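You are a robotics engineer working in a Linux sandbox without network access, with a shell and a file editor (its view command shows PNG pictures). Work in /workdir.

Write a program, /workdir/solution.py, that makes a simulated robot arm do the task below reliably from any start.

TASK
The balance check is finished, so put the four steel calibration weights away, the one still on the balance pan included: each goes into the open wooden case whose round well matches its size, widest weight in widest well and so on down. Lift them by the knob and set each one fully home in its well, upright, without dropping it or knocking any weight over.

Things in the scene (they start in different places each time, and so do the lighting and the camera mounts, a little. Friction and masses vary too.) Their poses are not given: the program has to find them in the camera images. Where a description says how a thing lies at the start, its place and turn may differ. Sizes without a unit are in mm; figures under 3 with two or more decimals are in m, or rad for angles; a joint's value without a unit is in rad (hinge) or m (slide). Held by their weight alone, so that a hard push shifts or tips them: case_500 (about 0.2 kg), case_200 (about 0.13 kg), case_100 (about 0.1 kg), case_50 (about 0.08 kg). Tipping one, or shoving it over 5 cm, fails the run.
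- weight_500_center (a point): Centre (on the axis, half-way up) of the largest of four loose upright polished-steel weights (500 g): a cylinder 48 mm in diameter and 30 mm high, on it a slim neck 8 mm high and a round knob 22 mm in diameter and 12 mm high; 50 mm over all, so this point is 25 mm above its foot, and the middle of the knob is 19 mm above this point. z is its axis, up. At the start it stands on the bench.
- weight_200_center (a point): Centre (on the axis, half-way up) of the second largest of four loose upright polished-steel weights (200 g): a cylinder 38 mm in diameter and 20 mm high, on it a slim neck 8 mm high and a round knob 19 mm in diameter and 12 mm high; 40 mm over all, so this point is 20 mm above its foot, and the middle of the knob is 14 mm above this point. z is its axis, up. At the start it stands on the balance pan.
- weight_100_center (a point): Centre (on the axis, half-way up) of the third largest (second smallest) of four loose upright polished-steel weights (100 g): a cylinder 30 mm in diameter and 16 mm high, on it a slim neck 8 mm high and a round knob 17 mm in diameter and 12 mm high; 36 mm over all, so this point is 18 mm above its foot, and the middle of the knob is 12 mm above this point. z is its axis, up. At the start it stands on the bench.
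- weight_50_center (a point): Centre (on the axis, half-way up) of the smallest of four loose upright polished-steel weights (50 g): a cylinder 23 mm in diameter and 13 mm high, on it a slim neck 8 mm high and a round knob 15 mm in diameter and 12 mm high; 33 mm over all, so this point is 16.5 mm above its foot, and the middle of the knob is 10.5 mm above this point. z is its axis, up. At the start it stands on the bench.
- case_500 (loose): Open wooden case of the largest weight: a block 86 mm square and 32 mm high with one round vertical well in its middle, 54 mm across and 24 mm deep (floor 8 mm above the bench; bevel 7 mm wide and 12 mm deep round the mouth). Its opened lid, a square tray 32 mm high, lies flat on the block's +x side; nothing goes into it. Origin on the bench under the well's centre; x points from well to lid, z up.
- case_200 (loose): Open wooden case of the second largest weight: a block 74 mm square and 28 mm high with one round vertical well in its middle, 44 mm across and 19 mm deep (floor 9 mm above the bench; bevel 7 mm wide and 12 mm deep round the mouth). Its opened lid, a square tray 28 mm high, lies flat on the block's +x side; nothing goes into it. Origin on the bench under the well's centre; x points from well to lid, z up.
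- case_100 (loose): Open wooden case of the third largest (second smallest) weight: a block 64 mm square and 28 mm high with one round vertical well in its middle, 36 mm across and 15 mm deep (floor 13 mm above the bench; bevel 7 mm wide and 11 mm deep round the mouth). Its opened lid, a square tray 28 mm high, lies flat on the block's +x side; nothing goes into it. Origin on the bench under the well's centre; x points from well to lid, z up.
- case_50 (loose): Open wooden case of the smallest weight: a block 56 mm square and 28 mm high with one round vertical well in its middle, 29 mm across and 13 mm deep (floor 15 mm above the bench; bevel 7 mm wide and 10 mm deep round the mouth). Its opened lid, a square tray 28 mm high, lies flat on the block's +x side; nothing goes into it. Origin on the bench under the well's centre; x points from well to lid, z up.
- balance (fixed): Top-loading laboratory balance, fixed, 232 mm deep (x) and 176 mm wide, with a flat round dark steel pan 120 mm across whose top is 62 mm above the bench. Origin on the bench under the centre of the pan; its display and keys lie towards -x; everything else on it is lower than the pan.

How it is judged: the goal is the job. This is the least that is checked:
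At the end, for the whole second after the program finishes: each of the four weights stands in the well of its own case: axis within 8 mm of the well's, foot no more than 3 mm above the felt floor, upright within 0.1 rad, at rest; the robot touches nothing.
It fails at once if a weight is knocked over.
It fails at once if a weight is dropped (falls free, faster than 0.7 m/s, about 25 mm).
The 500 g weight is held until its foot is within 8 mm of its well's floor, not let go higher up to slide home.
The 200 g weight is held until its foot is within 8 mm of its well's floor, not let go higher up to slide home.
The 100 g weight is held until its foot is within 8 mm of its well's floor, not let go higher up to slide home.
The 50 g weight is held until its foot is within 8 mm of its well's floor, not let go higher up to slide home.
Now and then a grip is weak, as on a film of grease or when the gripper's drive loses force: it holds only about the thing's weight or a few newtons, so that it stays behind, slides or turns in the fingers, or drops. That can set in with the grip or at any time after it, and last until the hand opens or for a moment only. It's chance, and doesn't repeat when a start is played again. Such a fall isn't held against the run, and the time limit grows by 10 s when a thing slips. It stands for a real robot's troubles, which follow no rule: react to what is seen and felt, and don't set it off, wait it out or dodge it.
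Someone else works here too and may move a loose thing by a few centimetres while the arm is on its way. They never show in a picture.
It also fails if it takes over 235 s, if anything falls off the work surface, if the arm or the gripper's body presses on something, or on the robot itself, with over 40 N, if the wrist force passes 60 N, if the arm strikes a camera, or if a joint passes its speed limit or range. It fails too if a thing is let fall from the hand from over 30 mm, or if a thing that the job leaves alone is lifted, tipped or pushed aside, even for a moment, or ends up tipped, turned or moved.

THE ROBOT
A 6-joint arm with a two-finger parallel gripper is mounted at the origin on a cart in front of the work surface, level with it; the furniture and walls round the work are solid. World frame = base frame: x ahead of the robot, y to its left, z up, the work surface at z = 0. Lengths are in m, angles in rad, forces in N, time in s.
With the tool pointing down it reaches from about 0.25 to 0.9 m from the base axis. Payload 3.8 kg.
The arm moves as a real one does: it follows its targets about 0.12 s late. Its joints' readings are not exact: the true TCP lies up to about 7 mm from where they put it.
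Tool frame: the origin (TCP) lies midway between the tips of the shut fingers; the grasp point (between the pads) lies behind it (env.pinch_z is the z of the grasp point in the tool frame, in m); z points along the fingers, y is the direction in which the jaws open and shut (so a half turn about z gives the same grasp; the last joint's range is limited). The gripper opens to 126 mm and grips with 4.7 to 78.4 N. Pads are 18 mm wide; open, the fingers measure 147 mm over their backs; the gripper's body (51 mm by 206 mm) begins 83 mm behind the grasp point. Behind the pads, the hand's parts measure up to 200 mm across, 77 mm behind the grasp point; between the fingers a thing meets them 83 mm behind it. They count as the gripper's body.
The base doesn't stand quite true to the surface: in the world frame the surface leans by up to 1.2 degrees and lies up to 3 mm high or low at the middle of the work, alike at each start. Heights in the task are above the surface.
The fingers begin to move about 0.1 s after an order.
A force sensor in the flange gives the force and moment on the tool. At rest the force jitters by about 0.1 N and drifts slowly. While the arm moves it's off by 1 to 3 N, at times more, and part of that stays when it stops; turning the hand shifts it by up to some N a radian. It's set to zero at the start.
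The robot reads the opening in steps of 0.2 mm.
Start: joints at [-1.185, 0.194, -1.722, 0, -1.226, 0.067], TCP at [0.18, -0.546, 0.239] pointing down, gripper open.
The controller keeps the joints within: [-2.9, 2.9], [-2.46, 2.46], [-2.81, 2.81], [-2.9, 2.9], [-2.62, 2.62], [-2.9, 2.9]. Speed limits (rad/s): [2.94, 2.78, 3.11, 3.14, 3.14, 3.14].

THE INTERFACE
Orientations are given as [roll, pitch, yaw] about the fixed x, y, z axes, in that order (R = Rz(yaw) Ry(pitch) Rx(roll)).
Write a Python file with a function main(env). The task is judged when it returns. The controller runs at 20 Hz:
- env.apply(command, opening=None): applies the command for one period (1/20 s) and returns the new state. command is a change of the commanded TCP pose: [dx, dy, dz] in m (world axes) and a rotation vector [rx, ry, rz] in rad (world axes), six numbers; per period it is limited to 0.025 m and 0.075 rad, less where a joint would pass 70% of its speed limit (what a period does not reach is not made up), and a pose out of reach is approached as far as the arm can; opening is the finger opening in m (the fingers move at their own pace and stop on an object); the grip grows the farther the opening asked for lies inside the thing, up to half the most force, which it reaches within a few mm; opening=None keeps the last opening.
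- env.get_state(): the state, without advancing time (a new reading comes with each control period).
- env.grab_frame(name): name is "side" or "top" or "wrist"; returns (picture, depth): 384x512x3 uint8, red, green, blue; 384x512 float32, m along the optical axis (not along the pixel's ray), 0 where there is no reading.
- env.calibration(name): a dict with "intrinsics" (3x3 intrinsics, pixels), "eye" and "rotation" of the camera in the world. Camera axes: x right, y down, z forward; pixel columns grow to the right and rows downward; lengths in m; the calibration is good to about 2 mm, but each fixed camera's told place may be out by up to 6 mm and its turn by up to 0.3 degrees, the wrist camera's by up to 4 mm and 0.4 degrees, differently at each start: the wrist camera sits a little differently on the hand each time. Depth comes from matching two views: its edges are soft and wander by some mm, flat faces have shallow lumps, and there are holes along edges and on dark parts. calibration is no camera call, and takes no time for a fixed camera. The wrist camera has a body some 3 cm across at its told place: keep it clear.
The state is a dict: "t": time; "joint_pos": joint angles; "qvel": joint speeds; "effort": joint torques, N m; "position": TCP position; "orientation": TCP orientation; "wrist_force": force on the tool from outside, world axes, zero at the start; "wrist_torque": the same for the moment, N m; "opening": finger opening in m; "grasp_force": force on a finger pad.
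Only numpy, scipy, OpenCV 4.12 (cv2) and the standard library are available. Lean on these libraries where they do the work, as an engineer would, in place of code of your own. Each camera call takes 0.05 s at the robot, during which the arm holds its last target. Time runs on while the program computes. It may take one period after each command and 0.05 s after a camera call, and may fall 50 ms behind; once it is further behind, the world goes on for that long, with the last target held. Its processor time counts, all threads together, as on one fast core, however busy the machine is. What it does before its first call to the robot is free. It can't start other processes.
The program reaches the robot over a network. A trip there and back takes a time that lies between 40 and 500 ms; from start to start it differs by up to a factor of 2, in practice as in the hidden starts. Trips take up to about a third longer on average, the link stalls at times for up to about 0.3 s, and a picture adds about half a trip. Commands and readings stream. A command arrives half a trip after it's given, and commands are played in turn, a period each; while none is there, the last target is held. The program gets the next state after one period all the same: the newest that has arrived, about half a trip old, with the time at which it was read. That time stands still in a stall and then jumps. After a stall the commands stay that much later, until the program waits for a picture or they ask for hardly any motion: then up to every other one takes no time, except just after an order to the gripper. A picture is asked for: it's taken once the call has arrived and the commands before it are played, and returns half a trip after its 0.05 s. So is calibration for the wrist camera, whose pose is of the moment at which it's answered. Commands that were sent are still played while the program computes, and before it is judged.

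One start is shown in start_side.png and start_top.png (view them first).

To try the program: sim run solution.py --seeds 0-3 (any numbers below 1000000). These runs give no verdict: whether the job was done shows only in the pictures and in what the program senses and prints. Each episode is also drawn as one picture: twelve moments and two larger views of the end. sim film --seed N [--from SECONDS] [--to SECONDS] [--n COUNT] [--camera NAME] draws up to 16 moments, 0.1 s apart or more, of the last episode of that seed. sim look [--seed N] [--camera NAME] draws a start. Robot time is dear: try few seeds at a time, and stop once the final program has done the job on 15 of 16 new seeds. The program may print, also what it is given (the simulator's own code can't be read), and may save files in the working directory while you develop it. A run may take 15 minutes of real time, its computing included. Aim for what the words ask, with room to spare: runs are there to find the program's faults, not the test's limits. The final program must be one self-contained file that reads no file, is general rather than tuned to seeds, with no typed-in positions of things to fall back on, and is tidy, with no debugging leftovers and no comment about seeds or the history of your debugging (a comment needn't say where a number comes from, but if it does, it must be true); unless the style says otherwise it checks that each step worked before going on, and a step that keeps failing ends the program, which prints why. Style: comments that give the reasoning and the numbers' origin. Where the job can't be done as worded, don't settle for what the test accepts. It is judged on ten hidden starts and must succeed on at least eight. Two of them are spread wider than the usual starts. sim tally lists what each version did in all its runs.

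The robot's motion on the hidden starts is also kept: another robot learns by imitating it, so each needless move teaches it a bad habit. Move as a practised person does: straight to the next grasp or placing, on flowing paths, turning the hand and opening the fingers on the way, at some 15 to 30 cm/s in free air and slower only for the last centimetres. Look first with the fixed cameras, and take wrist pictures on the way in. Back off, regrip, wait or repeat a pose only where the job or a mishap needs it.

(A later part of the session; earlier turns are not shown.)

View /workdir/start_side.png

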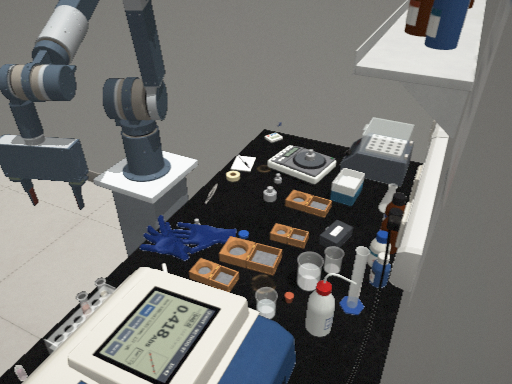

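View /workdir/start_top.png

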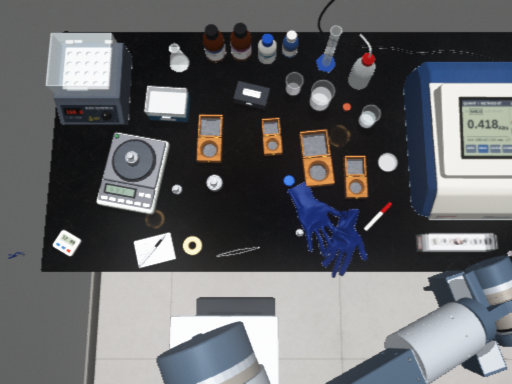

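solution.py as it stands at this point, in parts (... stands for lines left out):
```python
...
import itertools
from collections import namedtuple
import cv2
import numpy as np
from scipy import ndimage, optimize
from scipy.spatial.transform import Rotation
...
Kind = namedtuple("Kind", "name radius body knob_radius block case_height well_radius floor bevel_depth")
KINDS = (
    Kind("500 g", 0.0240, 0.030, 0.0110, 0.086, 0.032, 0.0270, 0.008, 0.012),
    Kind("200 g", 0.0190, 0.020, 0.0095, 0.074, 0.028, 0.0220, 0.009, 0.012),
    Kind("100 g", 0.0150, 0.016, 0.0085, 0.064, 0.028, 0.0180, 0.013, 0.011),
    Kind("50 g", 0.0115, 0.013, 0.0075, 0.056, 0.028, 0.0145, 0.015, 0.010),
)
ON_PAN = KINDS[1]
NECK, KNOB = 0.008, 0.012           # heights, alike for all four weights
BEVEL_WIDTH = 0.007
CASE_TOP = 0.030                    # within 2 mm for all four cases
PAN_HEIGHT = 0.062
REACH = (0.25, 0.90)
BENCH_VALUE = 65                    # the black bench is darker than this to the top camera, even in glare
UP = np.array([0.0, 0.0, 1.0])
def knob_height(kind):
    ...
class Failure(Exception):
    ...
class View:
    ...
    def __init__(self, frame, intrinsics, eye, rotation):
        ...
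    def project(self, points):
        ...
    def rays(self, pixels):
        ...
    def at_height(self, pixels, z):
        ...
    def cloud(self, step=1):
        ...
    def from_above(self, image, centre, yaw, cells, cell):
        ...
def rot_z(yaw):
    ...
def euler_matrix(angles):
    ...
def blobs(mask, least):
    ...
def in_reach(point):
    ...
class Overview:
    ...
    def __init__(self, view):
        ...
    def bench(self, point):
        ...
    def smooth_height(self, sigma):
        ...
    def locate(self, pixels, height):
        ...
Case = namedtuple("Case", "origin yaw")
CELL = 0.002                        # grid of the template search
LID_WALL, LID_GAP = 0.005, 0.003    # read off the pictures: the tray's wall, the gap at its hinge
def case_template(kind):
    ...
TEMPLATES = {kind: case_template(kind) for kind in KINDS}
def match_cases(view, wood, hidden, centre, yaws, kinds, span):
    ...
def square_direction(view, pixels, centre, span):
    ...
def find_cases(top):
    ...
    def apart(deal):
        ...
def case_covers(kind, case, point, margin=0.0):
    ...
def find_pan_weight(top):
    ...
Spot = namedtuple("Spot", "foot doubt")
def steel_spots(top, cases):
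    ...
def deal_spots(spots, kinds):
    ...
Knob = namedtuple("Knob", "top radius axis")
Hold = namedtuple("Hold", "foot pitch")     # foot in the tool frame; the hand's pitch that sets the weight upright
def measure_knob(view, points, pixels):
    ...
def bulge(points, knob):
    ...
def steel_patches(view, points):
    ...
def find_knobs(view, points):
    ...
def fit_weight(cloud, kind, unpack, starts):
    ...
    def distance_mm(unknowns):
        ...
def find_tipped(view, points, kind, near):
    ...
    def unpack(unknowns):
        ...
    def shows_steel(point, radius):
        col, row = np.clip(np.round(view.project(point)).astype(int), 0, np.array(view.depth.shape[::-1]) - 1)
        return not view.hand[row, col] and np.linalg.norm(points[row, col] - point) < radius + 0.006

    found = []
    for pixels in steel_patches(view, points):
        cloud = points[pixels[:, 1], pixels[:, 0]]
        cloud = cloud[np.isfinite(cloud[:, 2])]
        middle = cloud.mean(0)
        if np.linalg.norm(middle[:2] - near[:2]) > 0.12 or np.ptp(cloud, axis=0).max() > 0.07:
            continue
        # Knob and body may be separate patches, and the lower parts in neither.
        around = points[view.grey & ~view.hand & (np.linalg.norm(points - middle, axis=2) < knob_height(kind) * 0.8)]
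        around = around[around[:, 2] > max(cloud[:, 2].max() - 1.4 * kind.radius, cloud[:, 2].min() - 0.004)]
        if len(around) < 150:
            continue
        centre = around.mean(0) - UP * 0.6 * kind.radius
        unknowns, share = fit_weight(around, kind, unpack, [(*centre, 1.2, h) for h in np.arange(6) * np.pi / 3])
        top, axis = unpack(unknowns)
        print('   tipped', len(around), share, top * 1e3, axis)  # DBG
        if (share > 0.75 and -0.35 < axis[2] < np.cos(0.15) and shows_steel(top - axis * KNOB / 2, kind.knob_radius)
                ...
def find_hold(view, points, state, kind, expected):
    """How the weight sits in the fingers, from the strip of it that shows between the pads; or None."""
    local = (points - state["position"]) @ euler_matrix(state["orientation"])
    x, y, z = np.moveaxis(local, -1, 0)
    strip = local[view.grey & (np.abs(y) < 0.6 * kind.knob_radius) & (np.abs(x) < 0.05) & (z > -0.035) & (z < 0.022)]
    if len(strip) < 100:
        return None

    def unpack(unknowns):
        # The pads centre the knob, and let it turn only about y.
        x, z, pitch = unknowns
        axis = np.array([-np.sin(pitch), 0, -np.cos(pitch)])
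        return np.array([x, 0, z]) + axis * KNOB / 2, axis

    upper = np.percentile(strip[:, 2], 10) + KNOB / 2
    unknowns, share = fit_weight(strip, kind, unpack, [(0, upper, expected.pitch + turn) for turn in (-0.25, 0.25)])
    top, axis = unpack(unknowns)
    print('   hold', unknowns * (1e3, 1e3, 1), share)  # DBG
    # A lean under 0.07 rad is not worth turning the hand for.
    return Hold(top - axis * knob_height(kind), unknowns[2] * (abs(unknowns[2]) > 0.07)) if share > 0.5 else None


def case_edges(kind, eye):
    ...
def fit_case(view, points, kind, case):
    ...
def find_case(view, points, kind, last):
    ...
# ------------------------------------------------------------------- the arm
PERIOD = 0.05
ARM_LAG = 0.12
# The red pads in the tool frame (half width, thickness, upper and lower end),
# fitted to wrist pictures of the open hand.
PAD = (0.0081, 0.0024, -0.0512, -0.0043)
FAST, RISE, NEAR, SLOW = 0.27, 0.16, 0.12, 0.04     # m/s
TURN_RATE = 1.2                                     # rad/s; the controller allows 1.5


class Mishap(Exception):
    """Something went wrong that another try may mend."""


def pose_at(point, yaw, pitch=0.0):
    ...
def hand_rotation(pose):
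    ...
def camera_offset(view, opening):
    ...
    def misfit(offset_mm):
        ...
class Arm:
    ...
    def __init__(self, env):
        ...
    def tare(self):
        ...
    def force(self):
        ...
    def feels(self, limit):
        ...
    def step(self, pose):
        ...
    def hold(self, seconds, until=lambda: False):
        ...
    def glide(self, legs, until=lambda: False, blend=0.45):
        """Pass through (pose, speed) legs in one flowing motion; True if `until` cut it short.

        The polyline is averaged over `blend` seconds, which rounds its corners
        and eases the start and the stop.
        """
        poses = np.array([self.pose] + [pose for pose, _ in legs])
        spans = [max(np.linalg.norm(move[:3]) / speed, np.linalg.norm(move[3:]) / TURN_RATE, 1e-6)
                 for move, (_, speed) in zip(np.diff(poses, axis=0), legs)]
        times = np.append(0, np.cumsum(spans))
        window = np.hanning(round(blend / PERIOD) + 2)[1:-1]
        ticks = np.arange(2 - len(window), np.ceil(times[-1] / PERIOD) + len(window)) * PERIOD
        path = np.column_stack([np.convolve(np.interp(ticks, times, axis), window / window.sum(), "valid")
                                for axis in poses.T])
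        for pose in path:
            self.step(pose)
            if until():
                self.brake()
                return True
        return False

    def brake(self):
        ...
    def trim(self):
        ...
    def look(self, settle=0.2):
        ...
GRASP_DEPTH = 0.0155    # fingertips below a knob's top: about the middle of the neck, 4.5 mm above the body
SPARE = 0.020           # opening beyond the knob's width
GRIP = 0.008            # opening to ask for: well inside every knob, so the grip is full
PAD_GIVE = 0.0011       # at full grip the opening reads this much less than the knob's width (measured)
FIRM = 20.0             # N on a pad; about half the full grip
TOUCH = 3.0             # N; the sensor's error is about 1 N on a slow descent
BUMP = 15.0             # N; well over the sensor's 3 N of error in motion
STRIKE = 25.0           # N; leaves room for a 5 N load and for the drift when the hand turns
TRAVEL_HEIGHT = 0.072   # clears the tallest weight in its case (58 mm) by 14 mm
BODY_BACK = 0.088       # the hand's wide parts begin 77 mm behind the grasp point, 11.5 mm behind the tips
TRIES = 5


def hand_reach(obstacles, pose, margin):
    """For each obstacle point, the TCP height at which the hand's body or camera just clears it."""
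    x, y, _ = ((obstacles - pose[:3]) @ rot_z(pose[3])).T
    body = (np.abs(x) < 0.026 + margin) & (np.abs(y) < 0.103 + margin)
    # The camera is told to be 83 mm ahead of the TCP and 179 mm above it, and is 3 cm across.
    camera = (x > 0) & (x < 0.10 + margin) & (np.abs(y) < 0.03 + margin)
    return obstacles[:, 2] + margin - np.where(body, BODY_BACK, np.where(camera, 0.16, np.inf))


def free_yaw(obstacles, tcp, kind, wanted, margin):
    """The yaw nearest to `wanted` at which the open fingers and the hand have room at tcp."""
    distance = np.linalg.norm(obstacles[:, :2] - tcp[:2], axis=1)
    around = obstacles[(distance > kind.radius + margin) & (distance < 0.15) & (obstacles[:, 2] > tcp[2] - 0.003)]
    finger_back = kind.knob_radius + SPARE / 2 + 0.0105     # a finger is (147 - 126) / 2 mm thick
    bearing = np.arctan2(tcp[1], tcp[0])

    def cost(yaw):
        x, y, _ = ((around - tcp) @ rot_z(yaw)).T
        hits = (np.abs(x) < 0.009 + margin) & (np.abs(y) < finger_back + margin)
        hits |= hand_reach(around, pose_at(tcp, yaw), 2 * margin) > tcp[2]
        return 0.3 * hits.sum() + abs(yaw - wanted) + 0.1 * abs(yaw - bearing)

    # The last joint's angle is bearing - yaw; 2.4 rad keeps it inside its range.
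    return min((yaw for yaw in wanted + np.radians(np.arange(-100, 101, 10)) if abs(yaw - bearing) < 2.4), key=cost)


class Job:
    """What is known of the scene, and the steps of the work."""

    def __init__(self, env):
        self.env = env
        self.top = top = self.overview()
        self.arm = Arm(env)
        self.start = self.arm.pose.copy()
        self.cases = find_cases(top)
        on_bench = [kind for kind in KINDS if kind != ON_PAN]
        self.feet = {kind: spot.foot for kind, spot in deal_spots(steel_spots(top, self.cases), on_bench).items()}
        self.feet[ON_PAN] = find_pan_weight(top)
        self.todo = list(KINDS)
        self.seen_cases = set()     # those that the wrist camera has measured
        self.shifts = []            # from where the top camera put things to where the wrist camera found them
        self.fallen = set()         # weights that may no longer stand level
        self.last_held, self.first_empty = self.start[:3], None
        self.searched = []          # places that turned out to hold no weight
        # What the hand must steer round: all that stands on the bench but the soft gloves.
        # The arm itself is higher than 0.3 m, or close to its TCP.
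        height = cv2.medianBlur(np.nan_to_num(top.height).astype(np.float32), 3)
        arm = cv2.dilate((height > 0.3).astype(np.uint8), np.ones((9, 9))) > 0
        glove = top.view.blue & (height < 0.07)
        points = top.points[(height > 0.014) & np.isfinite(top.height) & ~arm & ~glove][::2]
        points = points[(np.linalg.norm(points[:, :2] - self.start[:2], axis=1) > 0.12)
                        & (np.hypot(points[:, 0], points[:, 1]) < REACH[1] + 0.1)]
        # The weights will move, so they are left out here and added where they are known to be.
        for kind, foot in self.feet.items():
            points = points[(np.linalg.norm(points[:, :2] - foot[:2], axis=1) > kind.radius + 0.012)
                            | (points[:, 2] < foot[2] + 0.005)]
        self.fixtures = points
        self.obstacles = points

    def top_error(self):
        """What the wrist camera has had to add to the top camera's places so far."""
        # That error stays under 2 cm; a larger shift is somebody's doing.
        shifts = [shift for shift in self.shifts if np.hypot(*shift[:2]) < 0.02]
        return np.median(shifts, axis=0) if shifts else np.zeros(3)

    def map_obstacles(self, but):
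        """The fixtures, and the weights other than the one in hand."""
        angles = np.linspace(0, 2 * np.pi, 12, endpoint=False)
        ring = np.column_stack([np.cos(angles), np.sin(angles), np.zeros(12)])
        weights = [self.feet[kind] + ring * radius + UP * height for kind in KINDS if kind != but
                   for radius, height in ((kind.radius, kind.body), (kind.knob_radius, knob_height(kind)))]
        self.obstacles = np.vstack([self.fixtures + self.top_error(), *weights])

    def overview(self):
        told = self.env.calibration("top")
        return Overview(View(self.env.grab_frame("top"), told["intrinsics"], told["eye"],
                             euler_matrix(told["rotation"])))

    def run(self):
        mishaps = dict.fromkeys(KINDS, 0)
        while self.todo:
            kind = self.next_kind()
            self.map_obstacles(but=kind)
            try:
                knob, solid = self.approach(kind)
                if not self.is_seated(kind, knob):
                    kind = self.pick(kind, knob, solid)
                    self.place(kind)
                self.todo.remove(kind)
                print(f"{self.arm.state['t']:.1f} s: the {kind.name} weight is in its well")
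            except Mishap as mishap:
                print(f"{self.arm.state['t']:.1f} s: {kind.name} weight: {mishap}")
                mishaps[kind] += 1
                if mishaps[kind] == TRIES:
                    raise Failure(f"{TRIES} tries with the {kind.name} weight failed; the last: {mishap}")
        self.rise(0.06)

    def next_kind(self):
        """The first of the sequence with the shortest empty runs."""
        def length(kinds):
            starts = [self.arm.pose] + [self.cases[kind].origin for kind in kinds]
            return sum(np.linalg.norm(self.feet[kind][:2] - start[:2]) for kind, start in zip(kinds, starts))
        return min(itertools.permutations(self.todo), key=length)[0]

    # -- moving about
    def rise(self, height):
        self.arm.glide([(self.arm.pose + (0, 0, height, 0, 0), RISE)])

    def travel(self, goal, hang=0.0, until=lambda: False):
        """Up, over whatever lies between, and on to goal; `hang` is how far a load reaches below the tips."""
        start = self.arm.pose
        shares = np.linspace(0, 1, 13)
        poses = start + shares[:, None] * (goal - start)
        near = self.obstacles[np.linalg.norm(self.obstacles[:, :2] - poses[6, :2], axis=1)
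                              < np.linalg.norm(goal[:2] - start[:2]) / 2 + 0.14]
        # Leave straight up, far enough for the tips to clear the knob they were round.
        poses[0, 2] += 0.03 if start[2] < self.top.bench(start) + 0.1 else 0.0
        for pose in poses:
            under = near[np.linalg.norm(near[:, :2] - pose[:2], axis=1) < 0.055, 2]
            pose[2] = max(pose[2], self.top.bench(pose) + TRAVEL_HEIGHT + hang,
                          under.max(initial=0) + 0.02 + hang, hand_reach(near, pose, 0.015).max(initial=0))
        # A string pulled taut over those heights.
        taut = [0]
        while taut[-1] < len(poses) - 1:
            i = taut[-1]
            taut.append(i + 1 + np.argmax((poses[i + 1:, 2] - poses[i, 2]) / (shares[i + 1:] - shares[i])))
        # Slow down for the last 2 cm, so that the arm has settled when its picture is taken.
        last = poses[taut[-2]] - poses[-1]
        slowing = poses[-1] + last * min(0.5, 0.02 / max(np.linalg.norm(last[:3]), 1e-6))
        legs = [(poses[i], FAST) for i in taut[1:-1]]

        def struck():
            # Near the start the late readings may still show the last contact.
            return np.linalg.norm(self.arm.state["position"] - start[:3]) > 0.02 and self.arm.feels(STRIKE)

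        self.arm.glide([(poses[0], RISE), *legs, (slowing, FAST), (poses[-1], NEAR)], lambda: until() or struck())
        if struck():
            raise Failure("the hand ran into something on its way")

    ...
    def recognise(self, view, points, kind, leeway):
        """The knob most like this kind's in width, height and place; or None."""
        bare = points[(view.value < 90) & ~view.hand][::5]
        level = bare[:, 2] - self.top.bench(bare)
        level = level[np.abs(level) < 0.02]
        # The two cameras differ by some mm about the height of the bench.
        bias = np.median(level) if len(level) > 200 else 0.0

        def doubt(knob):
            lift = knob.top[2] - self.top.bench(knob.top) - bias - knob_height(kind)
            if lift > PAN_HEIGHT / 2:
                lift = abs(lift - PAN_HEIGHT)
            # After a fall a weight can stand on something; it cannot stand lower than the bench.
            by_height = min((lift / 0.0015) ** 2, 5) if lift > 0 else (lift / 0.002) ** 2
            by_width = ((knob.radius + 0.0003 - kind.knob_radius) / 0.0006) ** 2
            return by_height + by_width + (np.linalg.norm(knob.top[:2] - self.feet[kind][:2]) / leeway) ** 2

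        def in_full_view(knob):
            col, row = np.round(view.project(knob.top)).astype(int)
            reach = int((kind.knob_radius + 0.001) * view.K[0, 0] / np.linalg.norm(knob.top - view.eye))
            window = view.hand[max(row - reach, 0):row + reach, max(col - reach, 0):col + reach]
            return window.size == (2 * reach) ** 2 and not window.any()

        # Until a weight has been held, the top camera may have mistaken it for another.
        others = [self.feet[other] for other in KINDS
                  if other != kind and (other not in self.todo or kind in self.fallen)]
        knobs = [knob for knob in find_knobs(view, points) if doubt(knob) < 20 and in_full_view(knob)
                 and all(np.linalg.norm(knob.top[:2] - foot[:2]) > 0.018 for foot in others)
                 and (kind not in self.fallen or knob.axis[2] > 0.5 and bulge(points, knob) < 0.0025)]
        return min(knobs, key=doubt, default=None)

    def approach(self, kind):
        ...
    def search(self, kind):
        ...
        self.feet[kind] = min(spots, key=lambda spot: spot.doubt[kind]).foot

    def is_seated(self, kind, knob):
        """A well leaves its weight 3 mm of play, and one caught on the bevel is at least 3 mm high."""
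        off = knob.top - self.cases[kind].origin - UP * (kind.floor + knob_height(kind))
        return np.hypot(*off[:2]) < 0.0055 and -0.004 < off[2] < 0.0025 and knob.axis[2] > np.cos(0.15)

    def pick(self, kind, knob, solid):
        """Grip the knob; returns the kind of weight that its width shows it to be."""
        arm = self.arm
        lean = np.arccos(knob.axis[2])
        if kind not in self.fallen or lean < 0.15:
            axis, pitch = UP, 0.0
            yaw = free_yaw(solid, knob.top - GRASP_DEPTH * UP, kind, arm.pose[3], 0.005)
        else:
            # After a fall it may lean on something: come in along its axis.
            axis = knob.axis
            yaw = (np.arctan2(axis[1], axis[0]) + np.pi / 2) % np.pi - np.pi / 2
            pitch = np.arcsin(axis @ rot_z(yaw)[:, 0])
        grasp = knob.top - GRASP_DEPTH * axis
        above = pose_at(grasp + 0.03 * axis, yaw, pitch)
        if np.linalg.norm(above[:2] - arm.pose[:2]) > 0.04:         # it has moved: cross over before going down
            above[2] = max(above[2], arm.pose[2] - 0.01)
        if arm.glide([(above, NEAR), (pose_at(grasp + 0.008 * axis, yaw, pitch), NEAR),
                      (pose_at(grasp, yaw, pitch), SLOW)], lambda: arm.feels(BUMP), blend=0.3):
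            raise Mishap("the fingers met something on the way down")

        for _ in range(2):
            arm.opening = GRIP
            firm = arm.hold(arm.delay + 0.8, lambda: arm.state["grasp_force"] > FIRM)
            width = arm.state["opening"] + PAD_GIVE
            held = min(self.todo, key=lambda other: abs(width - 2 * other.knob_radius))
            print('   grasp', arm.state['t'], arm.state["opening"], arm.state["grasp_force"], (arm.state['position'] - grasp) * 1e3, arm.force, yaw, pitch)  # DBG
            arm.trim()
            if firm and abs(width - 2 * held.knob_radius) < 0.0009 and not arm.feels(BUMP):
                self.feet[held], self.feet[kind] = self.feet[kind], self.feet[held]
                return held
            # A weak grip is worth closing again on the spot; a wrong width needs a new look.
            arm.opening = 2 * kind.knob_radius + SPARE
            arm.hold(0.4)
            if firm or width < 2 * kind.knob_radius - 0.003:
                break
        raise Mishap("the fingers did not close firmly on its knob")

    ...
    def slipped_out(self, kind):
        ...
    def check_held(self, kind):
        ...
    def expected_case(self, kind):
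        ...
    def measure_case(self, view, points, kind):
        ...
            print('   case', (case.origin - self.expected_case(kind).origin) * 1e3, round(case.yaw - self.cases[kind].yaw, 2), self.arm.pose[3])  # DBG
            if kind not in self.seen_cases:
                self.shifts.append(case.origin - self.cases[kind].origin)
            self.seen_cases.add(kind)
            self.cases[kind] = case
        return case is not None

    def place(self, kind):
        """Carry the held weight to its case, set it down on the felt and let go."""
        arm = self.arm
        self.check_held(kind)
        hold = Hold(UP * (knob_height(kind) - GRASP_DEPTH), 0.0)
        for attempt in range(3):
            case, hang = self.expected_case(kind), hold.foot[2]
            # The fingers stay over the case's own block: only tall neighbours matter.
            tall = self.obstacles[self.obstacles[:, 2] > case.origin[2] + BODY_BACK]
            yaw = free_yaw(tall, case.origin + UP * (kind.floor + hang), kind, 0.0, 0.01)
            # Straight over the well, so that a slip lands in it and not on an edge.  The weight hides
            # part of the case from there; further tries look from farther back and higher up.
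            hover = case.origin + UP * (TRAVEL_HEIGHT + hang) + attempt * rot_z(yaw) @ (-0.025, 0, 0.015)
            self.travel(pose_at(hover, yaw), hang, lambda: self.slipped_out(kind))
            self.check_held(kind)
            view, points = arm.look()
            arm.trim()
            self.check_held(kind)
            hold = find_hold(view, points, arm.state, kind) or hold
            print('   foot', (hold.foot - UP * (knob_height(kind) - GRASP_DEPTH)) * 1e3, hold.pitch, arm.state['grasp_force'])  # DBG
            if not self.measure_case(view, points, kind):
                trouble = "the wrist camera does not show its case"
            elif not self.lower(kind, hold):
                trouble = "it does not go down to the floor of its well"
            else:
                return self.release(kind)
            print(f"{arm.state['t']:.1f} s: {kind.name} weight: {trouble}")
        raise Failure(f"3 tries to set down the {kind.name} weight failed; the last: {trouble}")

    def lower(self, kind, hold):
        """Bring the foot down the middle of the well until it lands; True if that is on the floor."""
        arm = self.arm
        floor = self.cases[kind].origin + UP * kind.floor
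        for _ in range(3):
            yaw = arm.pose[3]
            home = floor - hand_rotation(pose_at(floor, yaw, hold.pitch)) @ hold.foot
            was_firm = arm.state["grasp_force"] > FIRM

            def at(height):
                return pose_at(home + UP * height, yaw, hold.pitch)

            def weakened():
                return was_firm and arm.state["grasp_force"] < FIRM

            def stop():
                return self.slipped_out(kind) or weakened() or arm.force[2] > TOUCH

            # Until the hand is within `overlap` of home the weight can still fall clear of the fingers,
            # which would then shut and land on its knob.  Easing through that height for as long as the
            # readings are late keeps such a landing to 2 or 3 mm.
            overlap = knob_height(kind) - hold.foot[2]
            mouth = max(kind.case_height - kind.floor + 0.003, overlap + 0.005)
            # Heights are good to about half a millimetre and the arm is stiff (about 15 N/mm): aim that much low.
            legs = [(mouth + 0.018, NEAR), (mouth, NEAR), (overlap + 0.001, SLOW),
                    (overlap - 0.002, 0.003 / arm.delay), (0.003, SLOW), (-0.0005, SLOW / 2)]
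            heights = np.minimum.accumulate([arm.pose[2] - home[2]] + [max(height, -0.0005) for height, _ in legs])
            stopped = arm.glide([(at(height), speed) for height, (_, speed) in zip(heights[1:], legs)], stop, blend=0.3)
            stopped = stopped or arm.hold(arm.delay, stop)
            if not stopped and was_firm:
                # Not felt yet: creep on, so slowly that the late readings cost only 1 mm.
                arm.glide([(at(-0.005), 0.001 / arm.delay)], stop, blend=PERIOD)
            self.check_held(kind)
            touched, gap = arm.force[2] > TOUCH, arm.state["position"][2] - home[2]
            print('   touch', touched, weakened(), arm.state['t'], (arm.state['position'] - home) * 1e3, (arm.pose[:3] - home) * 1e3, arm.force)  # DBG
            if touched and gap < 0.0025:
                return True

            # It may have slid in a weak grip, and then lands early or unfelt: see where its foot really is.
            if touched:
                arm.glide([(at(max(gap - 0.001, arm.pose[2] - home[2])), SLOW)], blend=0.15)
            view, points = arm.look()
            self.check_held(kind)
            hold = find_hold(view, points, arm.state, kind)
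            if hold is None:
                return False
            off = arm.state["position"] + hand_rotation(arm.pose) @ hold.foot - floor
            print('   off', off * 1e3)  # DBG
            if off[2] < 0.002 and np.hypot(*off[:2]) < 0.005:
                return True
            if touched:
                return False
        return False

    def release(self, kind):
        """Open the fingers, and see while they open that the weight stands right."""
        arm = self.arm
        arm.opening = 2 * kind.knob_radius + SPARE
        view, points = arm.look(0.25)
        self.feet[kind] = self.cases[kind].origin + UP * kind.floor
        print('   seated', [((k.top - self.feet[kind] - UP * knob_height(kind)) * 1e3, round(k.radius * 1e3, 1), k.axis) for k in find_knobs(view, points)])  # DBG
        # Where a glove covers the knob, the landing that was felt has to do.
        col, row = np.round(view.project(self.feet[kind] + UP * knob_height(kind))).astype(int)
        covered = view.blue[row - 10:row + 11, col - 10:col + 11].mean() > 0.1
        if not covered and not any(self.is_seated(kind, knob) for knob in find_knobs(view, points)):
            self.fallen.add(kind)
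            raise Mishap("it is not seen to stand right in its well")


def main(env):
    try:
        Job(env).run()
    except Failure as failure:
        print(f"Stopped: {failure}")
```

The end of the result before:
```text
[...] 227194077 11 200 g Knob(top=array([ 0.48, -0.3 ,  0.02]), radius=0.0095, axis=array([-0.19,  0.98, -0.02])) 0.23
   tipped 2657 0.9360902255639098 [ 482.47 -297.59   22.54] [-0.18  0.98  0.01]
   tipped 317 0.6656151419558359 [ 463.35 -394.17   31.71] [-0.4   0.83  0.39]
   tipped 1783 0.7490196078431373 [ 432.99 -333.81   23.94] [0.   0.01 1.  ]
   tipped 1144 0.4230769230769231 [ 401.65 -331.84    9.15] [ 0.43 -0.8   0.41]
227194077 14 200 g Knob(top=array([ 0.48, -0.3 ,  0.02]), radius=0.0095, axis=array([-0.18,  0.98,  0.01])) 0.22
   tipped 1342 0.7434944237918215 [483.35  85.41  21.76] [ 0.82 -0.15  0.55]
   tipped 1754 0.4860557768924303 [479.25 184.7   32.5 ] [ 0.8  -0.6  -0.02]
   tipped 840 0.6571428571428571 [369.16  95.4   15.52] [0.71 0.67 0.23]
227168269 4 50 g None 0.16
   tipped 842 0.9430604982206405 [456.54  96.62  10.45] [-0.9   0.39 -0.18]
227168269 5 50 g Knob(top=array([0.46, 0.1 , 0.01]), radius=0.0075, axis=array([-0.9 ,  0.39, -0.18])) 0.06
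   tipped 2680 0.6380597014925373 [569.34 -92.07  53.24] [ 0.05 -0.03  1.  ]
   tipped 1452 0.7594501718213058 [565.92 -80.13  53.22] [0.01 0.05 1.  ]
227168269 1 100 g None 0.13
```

```bash
cd /workdir; python3 - <<'E'
s=open('solution.py').read()
def rep(a,b):
    global s
    assert s.count(a)==1,(a,s.count(a));s=s.replace(a,b)
rep("share > 0.75 and","share > 0.8 and")
rep("-0.35 < axis[2]","-0.4 < axis[2]")
rep("""    # A lean under 0.07 rad is not worth turning the hand for.
    return Hold(top - axis * knob_height(kind), unknowns[2] * (abs(unknowns[2]) > 0.07)) if share > 0.5 else None
""","""    if share < 0.6:
        return None
    # The depth smears the knob's far edge, which draws the fit about 0.9 mm away from the camera.
    foot = top - axis * knob_height(kind) + (0.0009, 0, 0)
    return Hold(foot, unknowns[2] if abs(unknowns[2]) > 0.07 else 0.0)      # less is not worth a turn of the hand
""")
rep("np.linalg.norm(move[3:]) / TURN_RATE, 1e-6)","abs(move[3]) / TURN_RATE, abs(move[4]) / TILT_RATE, 1e-6)")
rep("TURN_RATE = 1.2                                     # rad/s; the controller allows 1.5","TURN_RATE, TILT_RATE = 1.2, 0.6                     # rad/s; together under the controller's 1.5")
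i=s.index("def hand_reach");j=s.index("class Job")
s=s[:i]+'''def hand_parts(obstacles, pose, margin):
    """Each obstacle's z in the tool frame, and the z at which the hand's body or camera ends above it."""
    x, y, z = ((obstacles - pose[:3]) @ hand_rotation(pose)).T
    body = (np.abs(x) < 0.026 + margin) & (np.abs(y) < 0.103 + margin)
    # The camera is told to be 83 mm ahead of the TCP and 179 mm above it, and is 3 cm across.
    camera = (x > 0) & (x < 0.10 + margin) & (np.abs(y) < 0.03 + margin)
    return z, margin - np.where(body, BODY_BACK, np.where(camera, 0.16, np.inf))


def in_the_way(obstacles, pose, margin):
    z, hand = hand_parts(obstacles, pose, margin)
    return z < hand


def wrist_allows(tcp, yaw):
    """The last joint's angle is about the TCP's bearing less the yaw; its range is 2.9 rad."""
    return abs(yaw - np.arctan2(tcp[1], tcp[0])) < 2.4


def free_yaw(obstacles, tcp, kind, wanted, margin, pitch=0.0):
    """The yaw nearest to `wanted` at which the open fingers and the hand have room at tcp."""
    distance = np.linalg.norm(obstacles[:, :2] - tcp[:2], axis=1)
    around = obstacles[(distance > kind.radius + margin) & (distance < 0.15 + 0.1 * abs(pitch))
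                       & (obstacles[:, 2] > tcp[2] - 0.003)]
    finger_back = kind.knob_radius + SPARE / 2 + 0.0105     # a finger is (147 - 126) / 2 mm thick

    def cost(yaw):
        x, y, _ = ((around - tcp) @ rot_z(yaw)).T
        hits = (np.abs(x) < 0.009 + margin) & (np.abs(y) < finger_back + margin)
        hits |= in_the_way(around, pose_at(tcp, yaw, pitch), 2 * margin)
        # Of two equal turns, take the one that the base is making anyway.
        return 0.3 * hits.sum() + abs(yaw - wanted) + 0.1 * abs(yaw - np.arctan2(tcp[1], tcp[0]))

    return min((yaw for yaw in wanted + np.radians(np.arange(-100, 101, 10)) if wrist_allows(tcp, yaw)), key=cost)


def tipped_grasp(obstacles, knob):
    """Pose from which to take a tipped weight by its knob.

    The hand tilts along the weight's axis, but of a large lean it takes only half:
    it tilts the other way by the rest to set the weight down.
    """
    lean = np.arccos(knob.axis[2])
    tilt = min(lean, max(0.6, lean / 2))
    heading = np.arctan2(knob.axis[1], knob.axis[0])
    back, lower_edge = (euler_matrix([0, tilt, heading]) @ v for v in (UP, (1, 0, 0)))
    # Held askew, the knob goes nearer the tips, and off-centre so that their lower corners clear the ground.
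    askew = min((lean - tilt) / 0.6, 1)
    depth = (1 - askew) * (GRASP_DEPTH - KNOB / 2) + askew * 0.004
    tcp = knob.top - knob.axis * KNOB / 2 - depth * back - askew * 0.0025 * lower_edge
    poses = [pose_at(tcp, heading + turns * np.pi, tilt * (-1) ** turns) for turns in (-1, 0, 1)]
    poses = [pose for pose in poses if wrist_allows(tcp, pose[3]) and in_the_way(obstacles, pose, 0.005).sum() < 4]
    if not poses:
        raise Failure("a weight has tipped over where the hand has no room to take it")
    return min(poses, key=lambda pose: abs(pose[3]))


'''+s[j:]
rep("""            pose[2] = max(pose[2], self.top.bench(pose) + TRAVEL_HEIGHT + hang,
                          under.max(initial=0) + 0.02 + hang, hand_reach(near, pose, 0.015).max(initial=0))
""","""            z, hand = hand_parts(near, pose_at(pose[:3], pose[3]), 0.015)
            pose[2] = max(pose[2] + (hand - z).max(initial=0), under.max(initial=0) + 0.02 + hang,
                          self.top.bench(pose) + TRAVEL_HEIGHT + hang)
""")
i=s.index("    def run(self)");j=s.index("    def next_kind")
s=s[:i]+'''    def run(self):
        while self.todo:
            self.put_away(self.next_kind())
        self.arm.glide([(self.arm.pose + (0, 0, 0.06, 0, 0), RISE)])

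    def put_away(self, kind):
        for _ in range(TRIES):
            self.map_obstacles(but=kind)
            try:
                knob, solid = self.approach(kind)
                if not self.is_seated(kind, knob):          # a weight that slipped may have landed in its well
                    kind, hold = self.pick(kind, knob, solid)
                    self.place(kind, hold)
                self.todo.remove(kind)
                self.report(kind, "in its well")
                return
            except Mishap as mishap:
                trouble = mishap
                self.report(kind, trouble)
        raise Failure(f"{TRIES} tries with the {kind.name} weight failed; the last: {trouble}")

    def report(self, kind, news):
        print(f"{self.arm.state['t']:.1f} s, {kind.name} weight: {news}")

'''+s[j:]
rep("""            print(f"{arm.state['t']:.1f} s: {kind.name} weight: {trouble}")\n""","            self.report(kind, trouble)\n")
rep('''    def rise(self, height):
        self.arm.glide([(self.arm.pose + (0, 0, height, 0, 0), RISE)])

''','')
rep('''for foot in others)
                 and (kind not in self.fallen or knob.axis[2] > 0.5 and bulge(points, knob) < 0.0025)]
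        return min(knobs, key=doubt, default=None)
''','''for foot in others)]
        if kind not in self.fallen:
            return min(knobs, key=doubt)._replace(axis=UP) if knobs else None
        upright = [knob for knob in knobs if knob.axis[2] > np.cos(0.15) and bulge(points, knob) < 0.0025]
        return min(upright, key=doubt) if upright else find_tipped(view, points, kind, self.feet[kind])
''')
i=s.index("    def pick(");j=s.index("        for _ in range(2):\n            arm.opening = GRIP")
s=s[:i]+'''    def pick(self, kind, knob, solid):
        """Grip the knob; returns the kind of weight that its width shows it to be, and how it is held."""
        arm = self.arm
        if knob.axis[2] > np.cos(0.15):
            knob = knob._replace(axis=UP)
            tcp = knob.top - GRASP_DEPTH * UP
            grasp = pose_at(tcp, free_yaw(solid, tcp, kind, arm.pose[3], 0.005))
        else:
            grasp = tipped_grasp(np.vstack([self.obstacles, solid]), knob)
        R = hand_rotation(grasp)
        back = pose_at(-R[:, 2], 0.0)
        above = grasp + 0.03 * back
        if grasp[4]:
            # Turning the hand shifts the force reading, so turn first and then take a new zero.
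            turned = grasp + 0.06 * back
            turned[2] = max(turned[2], arm.pose[2])
            arm.glide([(turned, NEAR)])
            arm.hold(arm.delay)
            arm.tare()
        elif np.linalg.norm(above[:2] - arm.pose[:2]) > 0.04:       # it has moved: cross over before going down
            above[2] = max(above[2], arm.pose[2] - 0.01)
        if arm.glide([(above, NEAR), (grasp + 0.008 * back, NEAR), (grasp, SLOW)], lambda: arm.feels(BUMP), blend=0.3):
            raise Mishap("the fingers met something on the way down")

'''+s[j:]
rep("(arm.state['position'] - grasp) * 1e3, arm.force, yaw, pitch)","(arm.state['position'] - grasp[:3]) * 1e3, arm.force, grasp[3:], arm.state['joint_pos'])")
rep("""                return held
""","""                foot = knob.top - knob.axis * knob_height(held)
                return held, Hold((foot - grasp[:3]) @ R, -np.arcsin(knob.axis @ R[:, 0]))
""")
rep("def place(self, kind):","def place(self, kind, hold):")
rep("""        hold = Hold(UP * (knob_height(kind) - GRASP_DEPTH), 0.0)
""","")
rep("case, hang = self.expected_case(kind), hold.foot[2]","case = self.expected_case(kind)\n            hang = hold.foot[2] + kind.radius * abs(np.sin(hold.pitch))")
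rep("case.origin[2] + BODY_BACK]","case.origin[2] + 0.05]")
rep("(kind.floor + hang), kind, 0.0, 0.01)","(kind.floor + hang), kind, 0.0, 0.01, hold.pitch)")
rep("find_hold(view, points, arm.state, kind) or hold","find_hold(view, points, arm.state, kind, hold) or hold")
rep("hold = find_hold(view, points, arm.state, kind)\n","hold = find_hold(view, points, arm.state, kind, hold)\n")
rep("overlap = knob_height(kind) - hold.foot[2]","overlap = floor[2] + knob_height(kind) - home[2]")
rep("(arm.pose[:3] - home) * 1e3, arm.force)","(arm.pose[:3] - home) * 1e3, arm.force, arm.state['joint_pos'])")
i=s.index("    def release(");j=s.index("def main")
s=s[:i]+'''    def release(self, kind):
        """Open the fingers, and see while they open that the weight stands right."""
        arm = self.arm
        arm.opening = 2 * kind.knob_radius + SPARE
        view, points = arm.look(0.25)
        if arm.state["opening"] < arm.opening - SPARE / 2:      # a weak drive opens slowly
            if not arm.hold(3.0, lambda: arm.state["opening"] > arm.opening - SPARE / 2):
                raise Failure("the fingers do not open")
            view, points = arm.look(0.0)
        self.feet[kind] = self.cases[kind].origin + UP * kind.floor
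        knobs = find_knobs(view, points)
        print('   seated', [((k.top - self.feet[kind] - UP * knob_height(kind)) * 1e3, round(k.radius * 1e3, 1), k.axis) for k in knobs if np.linalg.norm(k.top - arm.pose[:3]) < .03])  # DBG
        # Where a glove covers the knob, the landing that was felt has to do.
        col, row = np.round(view.project(self.feet[kind] + UP * knob_height(kind))).astype(int)
        covered = view.blue[row - 10:row + 11, col - 10:col + 11].mean() > 0.1
        if not covered and not any(self.is_seated(kind, knob) for knob in knobs):
            self.fallen.add(kind)
            raise Mishap("it is not seen to stand right in its well")


'''+s[j:]
open('solution.py','w').write(s)
E
sed -i 's/def _pl(self,kind)/def _pl(self,kind,h)/; s/_place(self,kind)/_place(self,kind,h)/' inj.txt inj2.txt
cat solution.py rec.txt inj4.txt > devinj.py; sim run devinj.py --seeds 17 | grep -v "fit"
```

```text
seed 17: ran (79.18 s, 0.39 s of it while the program computed)
  peaks (forces smoothed over 0.04 s; joint_speed as a share of its limit): {'wrist_N': 23.63, 'joint_speed': 0.64}
  printed:
       knob 500 g [10.06 -3.23 -0.47] 10.9 [0. 0. 1.] track [0. 0. 0.]
       grasp 6.6333 0.021110999999999998 39.40252935513854 [0.9  0.38 0.34] [ 0.61  3.94 -3.08] [0. 0.] [-0.3   0.17 -2.22  0.   -0.75 -0.3 ]
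       hold [-1.58 -9.7   0.01] 0.9333333333333333
       foot [-0.29  0.   -0.2 ] 0.0 39.199962727725506
       case [4.3  2.76 0.16] 0.01 0.0
    INJECT let go on the bevel
       seated [(array([-0.76,  7.91,  0.04]), 10.8, array([0.03, 0.02, 1.  ]))]
    12.4 s, 500 g weight: it is not seen to stand right in its well
       knob 500 g [-0.61  7.3   0.38] 10.8 [ 0.03 -0.01  1.  ] track [-0.2   0.17  0.29]
       case [-1.03 10.3   0.18] -0.07 0.0
    14.1 s, 500 g weight: in its well
       knob 100 g [11.33  2.48 -0.05] 8.3 [0. 0. 1.] track [-0.   -0.49 -0.31]
       grasp 17.9333 0.015889999999999998 39.19961839914322 [0.54 0.42 0.26] [0.11 1.32 0.16] [0. 0.] [ 0.3   0.34 -2.03  0.   -0.76  0.3 ]
       hold [-1.27 -9.02  0.02] 0.9466666666666667
       foot [0.32 0.   0.47] 0.0 39.19983956962824
       case [-0.1  -3.74  0.37] -0.02 0.0
    INJECT let go on the bevel
       seated [(array([ 5.54,  2.65, -5.45]), 12.3, array([0.05, 0.07, 1.  ]))]
    24.5 s, 100 g weight: it is not seen to stand right in its well
       tipped 2501 0.9203187250996016 [ 540.   -307.43   42.73] [ 0.93 -0.18  0.33]
       tipped 1665 0.5 [ 466.71 -379.55   14.07] [-0.36 -0.6   0.71]
       tipped 877 0.4778156996587031 [ 383.32 -324.39   15.49] [-0.3  -0.71  0.64]
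       knob 100 g [ 28.85  -3.19 -10.44] 8.5 [ 0.93 -0.18  0.33] track [-0.13 -0.22  0.59]
       case [-0.99  0.25  0.05] -0.0 0.0
       grasp 30.2083 0.015663 39.17834311723709 [ 0.2  -0.02 -0.14] [ 0.16 -0.24  0.22] [-0.19  0.62] [-0.39  0.91 -1.22 -0.12 -1.62 -0.17]
       hold [ 2.76 -2.53 -0.61] 0.8844884488448845
       foot [-13.62   0.     1.49] -0.6136395675651458 39.17376480996609
       case [-0.07  1.07 -1.07] 0.0 0.0
       touch True False 35.9083 [-0.42  0.82  1.25] [ 0.   0.  -0.5] [-1.12  2.3  16.77] [-0.75  0.29 -2.14  1.07 -0.47 -1.68]
       seated [(array([ 0.11, -0.56,  0.42]), 8.2, array([0.01, 0.01, 1.  ]))]
    36.9 s, 100 g weight: in its well
       knob 50 g [12.86 -1.23  0.2 ] 6.8 [0. 0. 1.] track [-0.24 -0.08 -0.43]
       grasp 41.3917 0.013847 39.20047402381897 [ 0.36  0.16 -0.06] [-0.63  0.76 -0.27] [0. 0.] [-0.06  0.26 -2.16  0.   -0.73 -0.06]
    42.5 s, 50 g weight: it slipped out of the fingers
       knob 50 g [-3.42  0.54 -1.16] 7.0 [ 0.04 -0.06  1.  ] track [-0.02  0.02 -0.2 ]
       grasp 46.2917 0.014074 39.47416005190462 [ 0.49  0.15 -0.02] [0.18 0.02 1.14] [0. 0.] [-0.06  0.25 -2.17  0.   -0.72 -0.06]
       hold [-1.35 -9.98  0.02] 0.9163636363636364
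       foot [ 0.21  0.   -0.48] 0.0 39.2001910507679
       case [ 1.47 -3.27 -0.24] 0.02 0.0
    INJECT let go on the bevel
       seated [(array([  3.72,   5.66, -11.5 ]), 9.7, array([0.29, 0.29, 0.91]))]
    51.9 s, 50 g weight: it is not seen to stand right in its well
       tipped 1531 0.93359375 [ 542.17 -145.68   40.09] [0.4  0.85 0.34]
       knob 50 g [ 10.69  25.42 -11.17] 7.5 [0.4  0.85 0.34] track [ 0.34 -0.17  0.12]
       case [-0.96  2.23 -0.02] 0.0 -0.17453292519943292
       grasp 57.6333 0.013847 39.19857703149319 [-0.    0.11 -0.32] [ 0.12 -0.15  0.46] [1.14 0.61] [ 0.09  0.6  -1.82 -0.58 -1.13 -0.68]
       hold [ 3.36 -3.46 -0.49] 0.8951310861423221
       foot [-8.39  0.    2.9 ] -0.4874433611965409 39.1999389231205
       case [-0.63 -0.95 -1.06] -0.0 0.0
       touch True False 63.075 [-0.16  0.13  1.67] [ 0.   0.  -0.5] [-0.92  1.88 15.85] [-0.36  0.2  -2.24  0.61 -0.3  -0.91]
       seated [(array([ 1.13, -1.31,  1.27]), 7.1, array([-0.03,  0.03,  1.  ]))]
    64.1 s, 50 g weight: in its well
       knob 200 g [6.08 4.68 0.99] 9.3 [0. 0. 1.] track [-0.31 -0.17 -0.13]
       grasp 69.175 0.018387 20.330801010131836 [0.28 0.49 0.2 ] [-0.36  2.88  3.69] [0. 0.] [ 0.48  0.55 -1.56  0.   -1.03  0.48]
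       hold [-1.85 -8.41  0.02] 0.9340659340659341
       foot [-0.21  0.    1.09] 0.0 39.19990237802267
       case [ 2.4  -8.63  0.43] 0.01 0.0
    INJECT let go on the bevel
       seated [(array([-0.84, -0.8 , -0.05]), 9.3, array([ 0.01, -0.01,  1.  ]))]
    76.6 s, 200 g weight: in its well
    data/r_227962465.pkl
seed 17 drawn, picture: /workdir/pics/film_58_17.png
1 run
```

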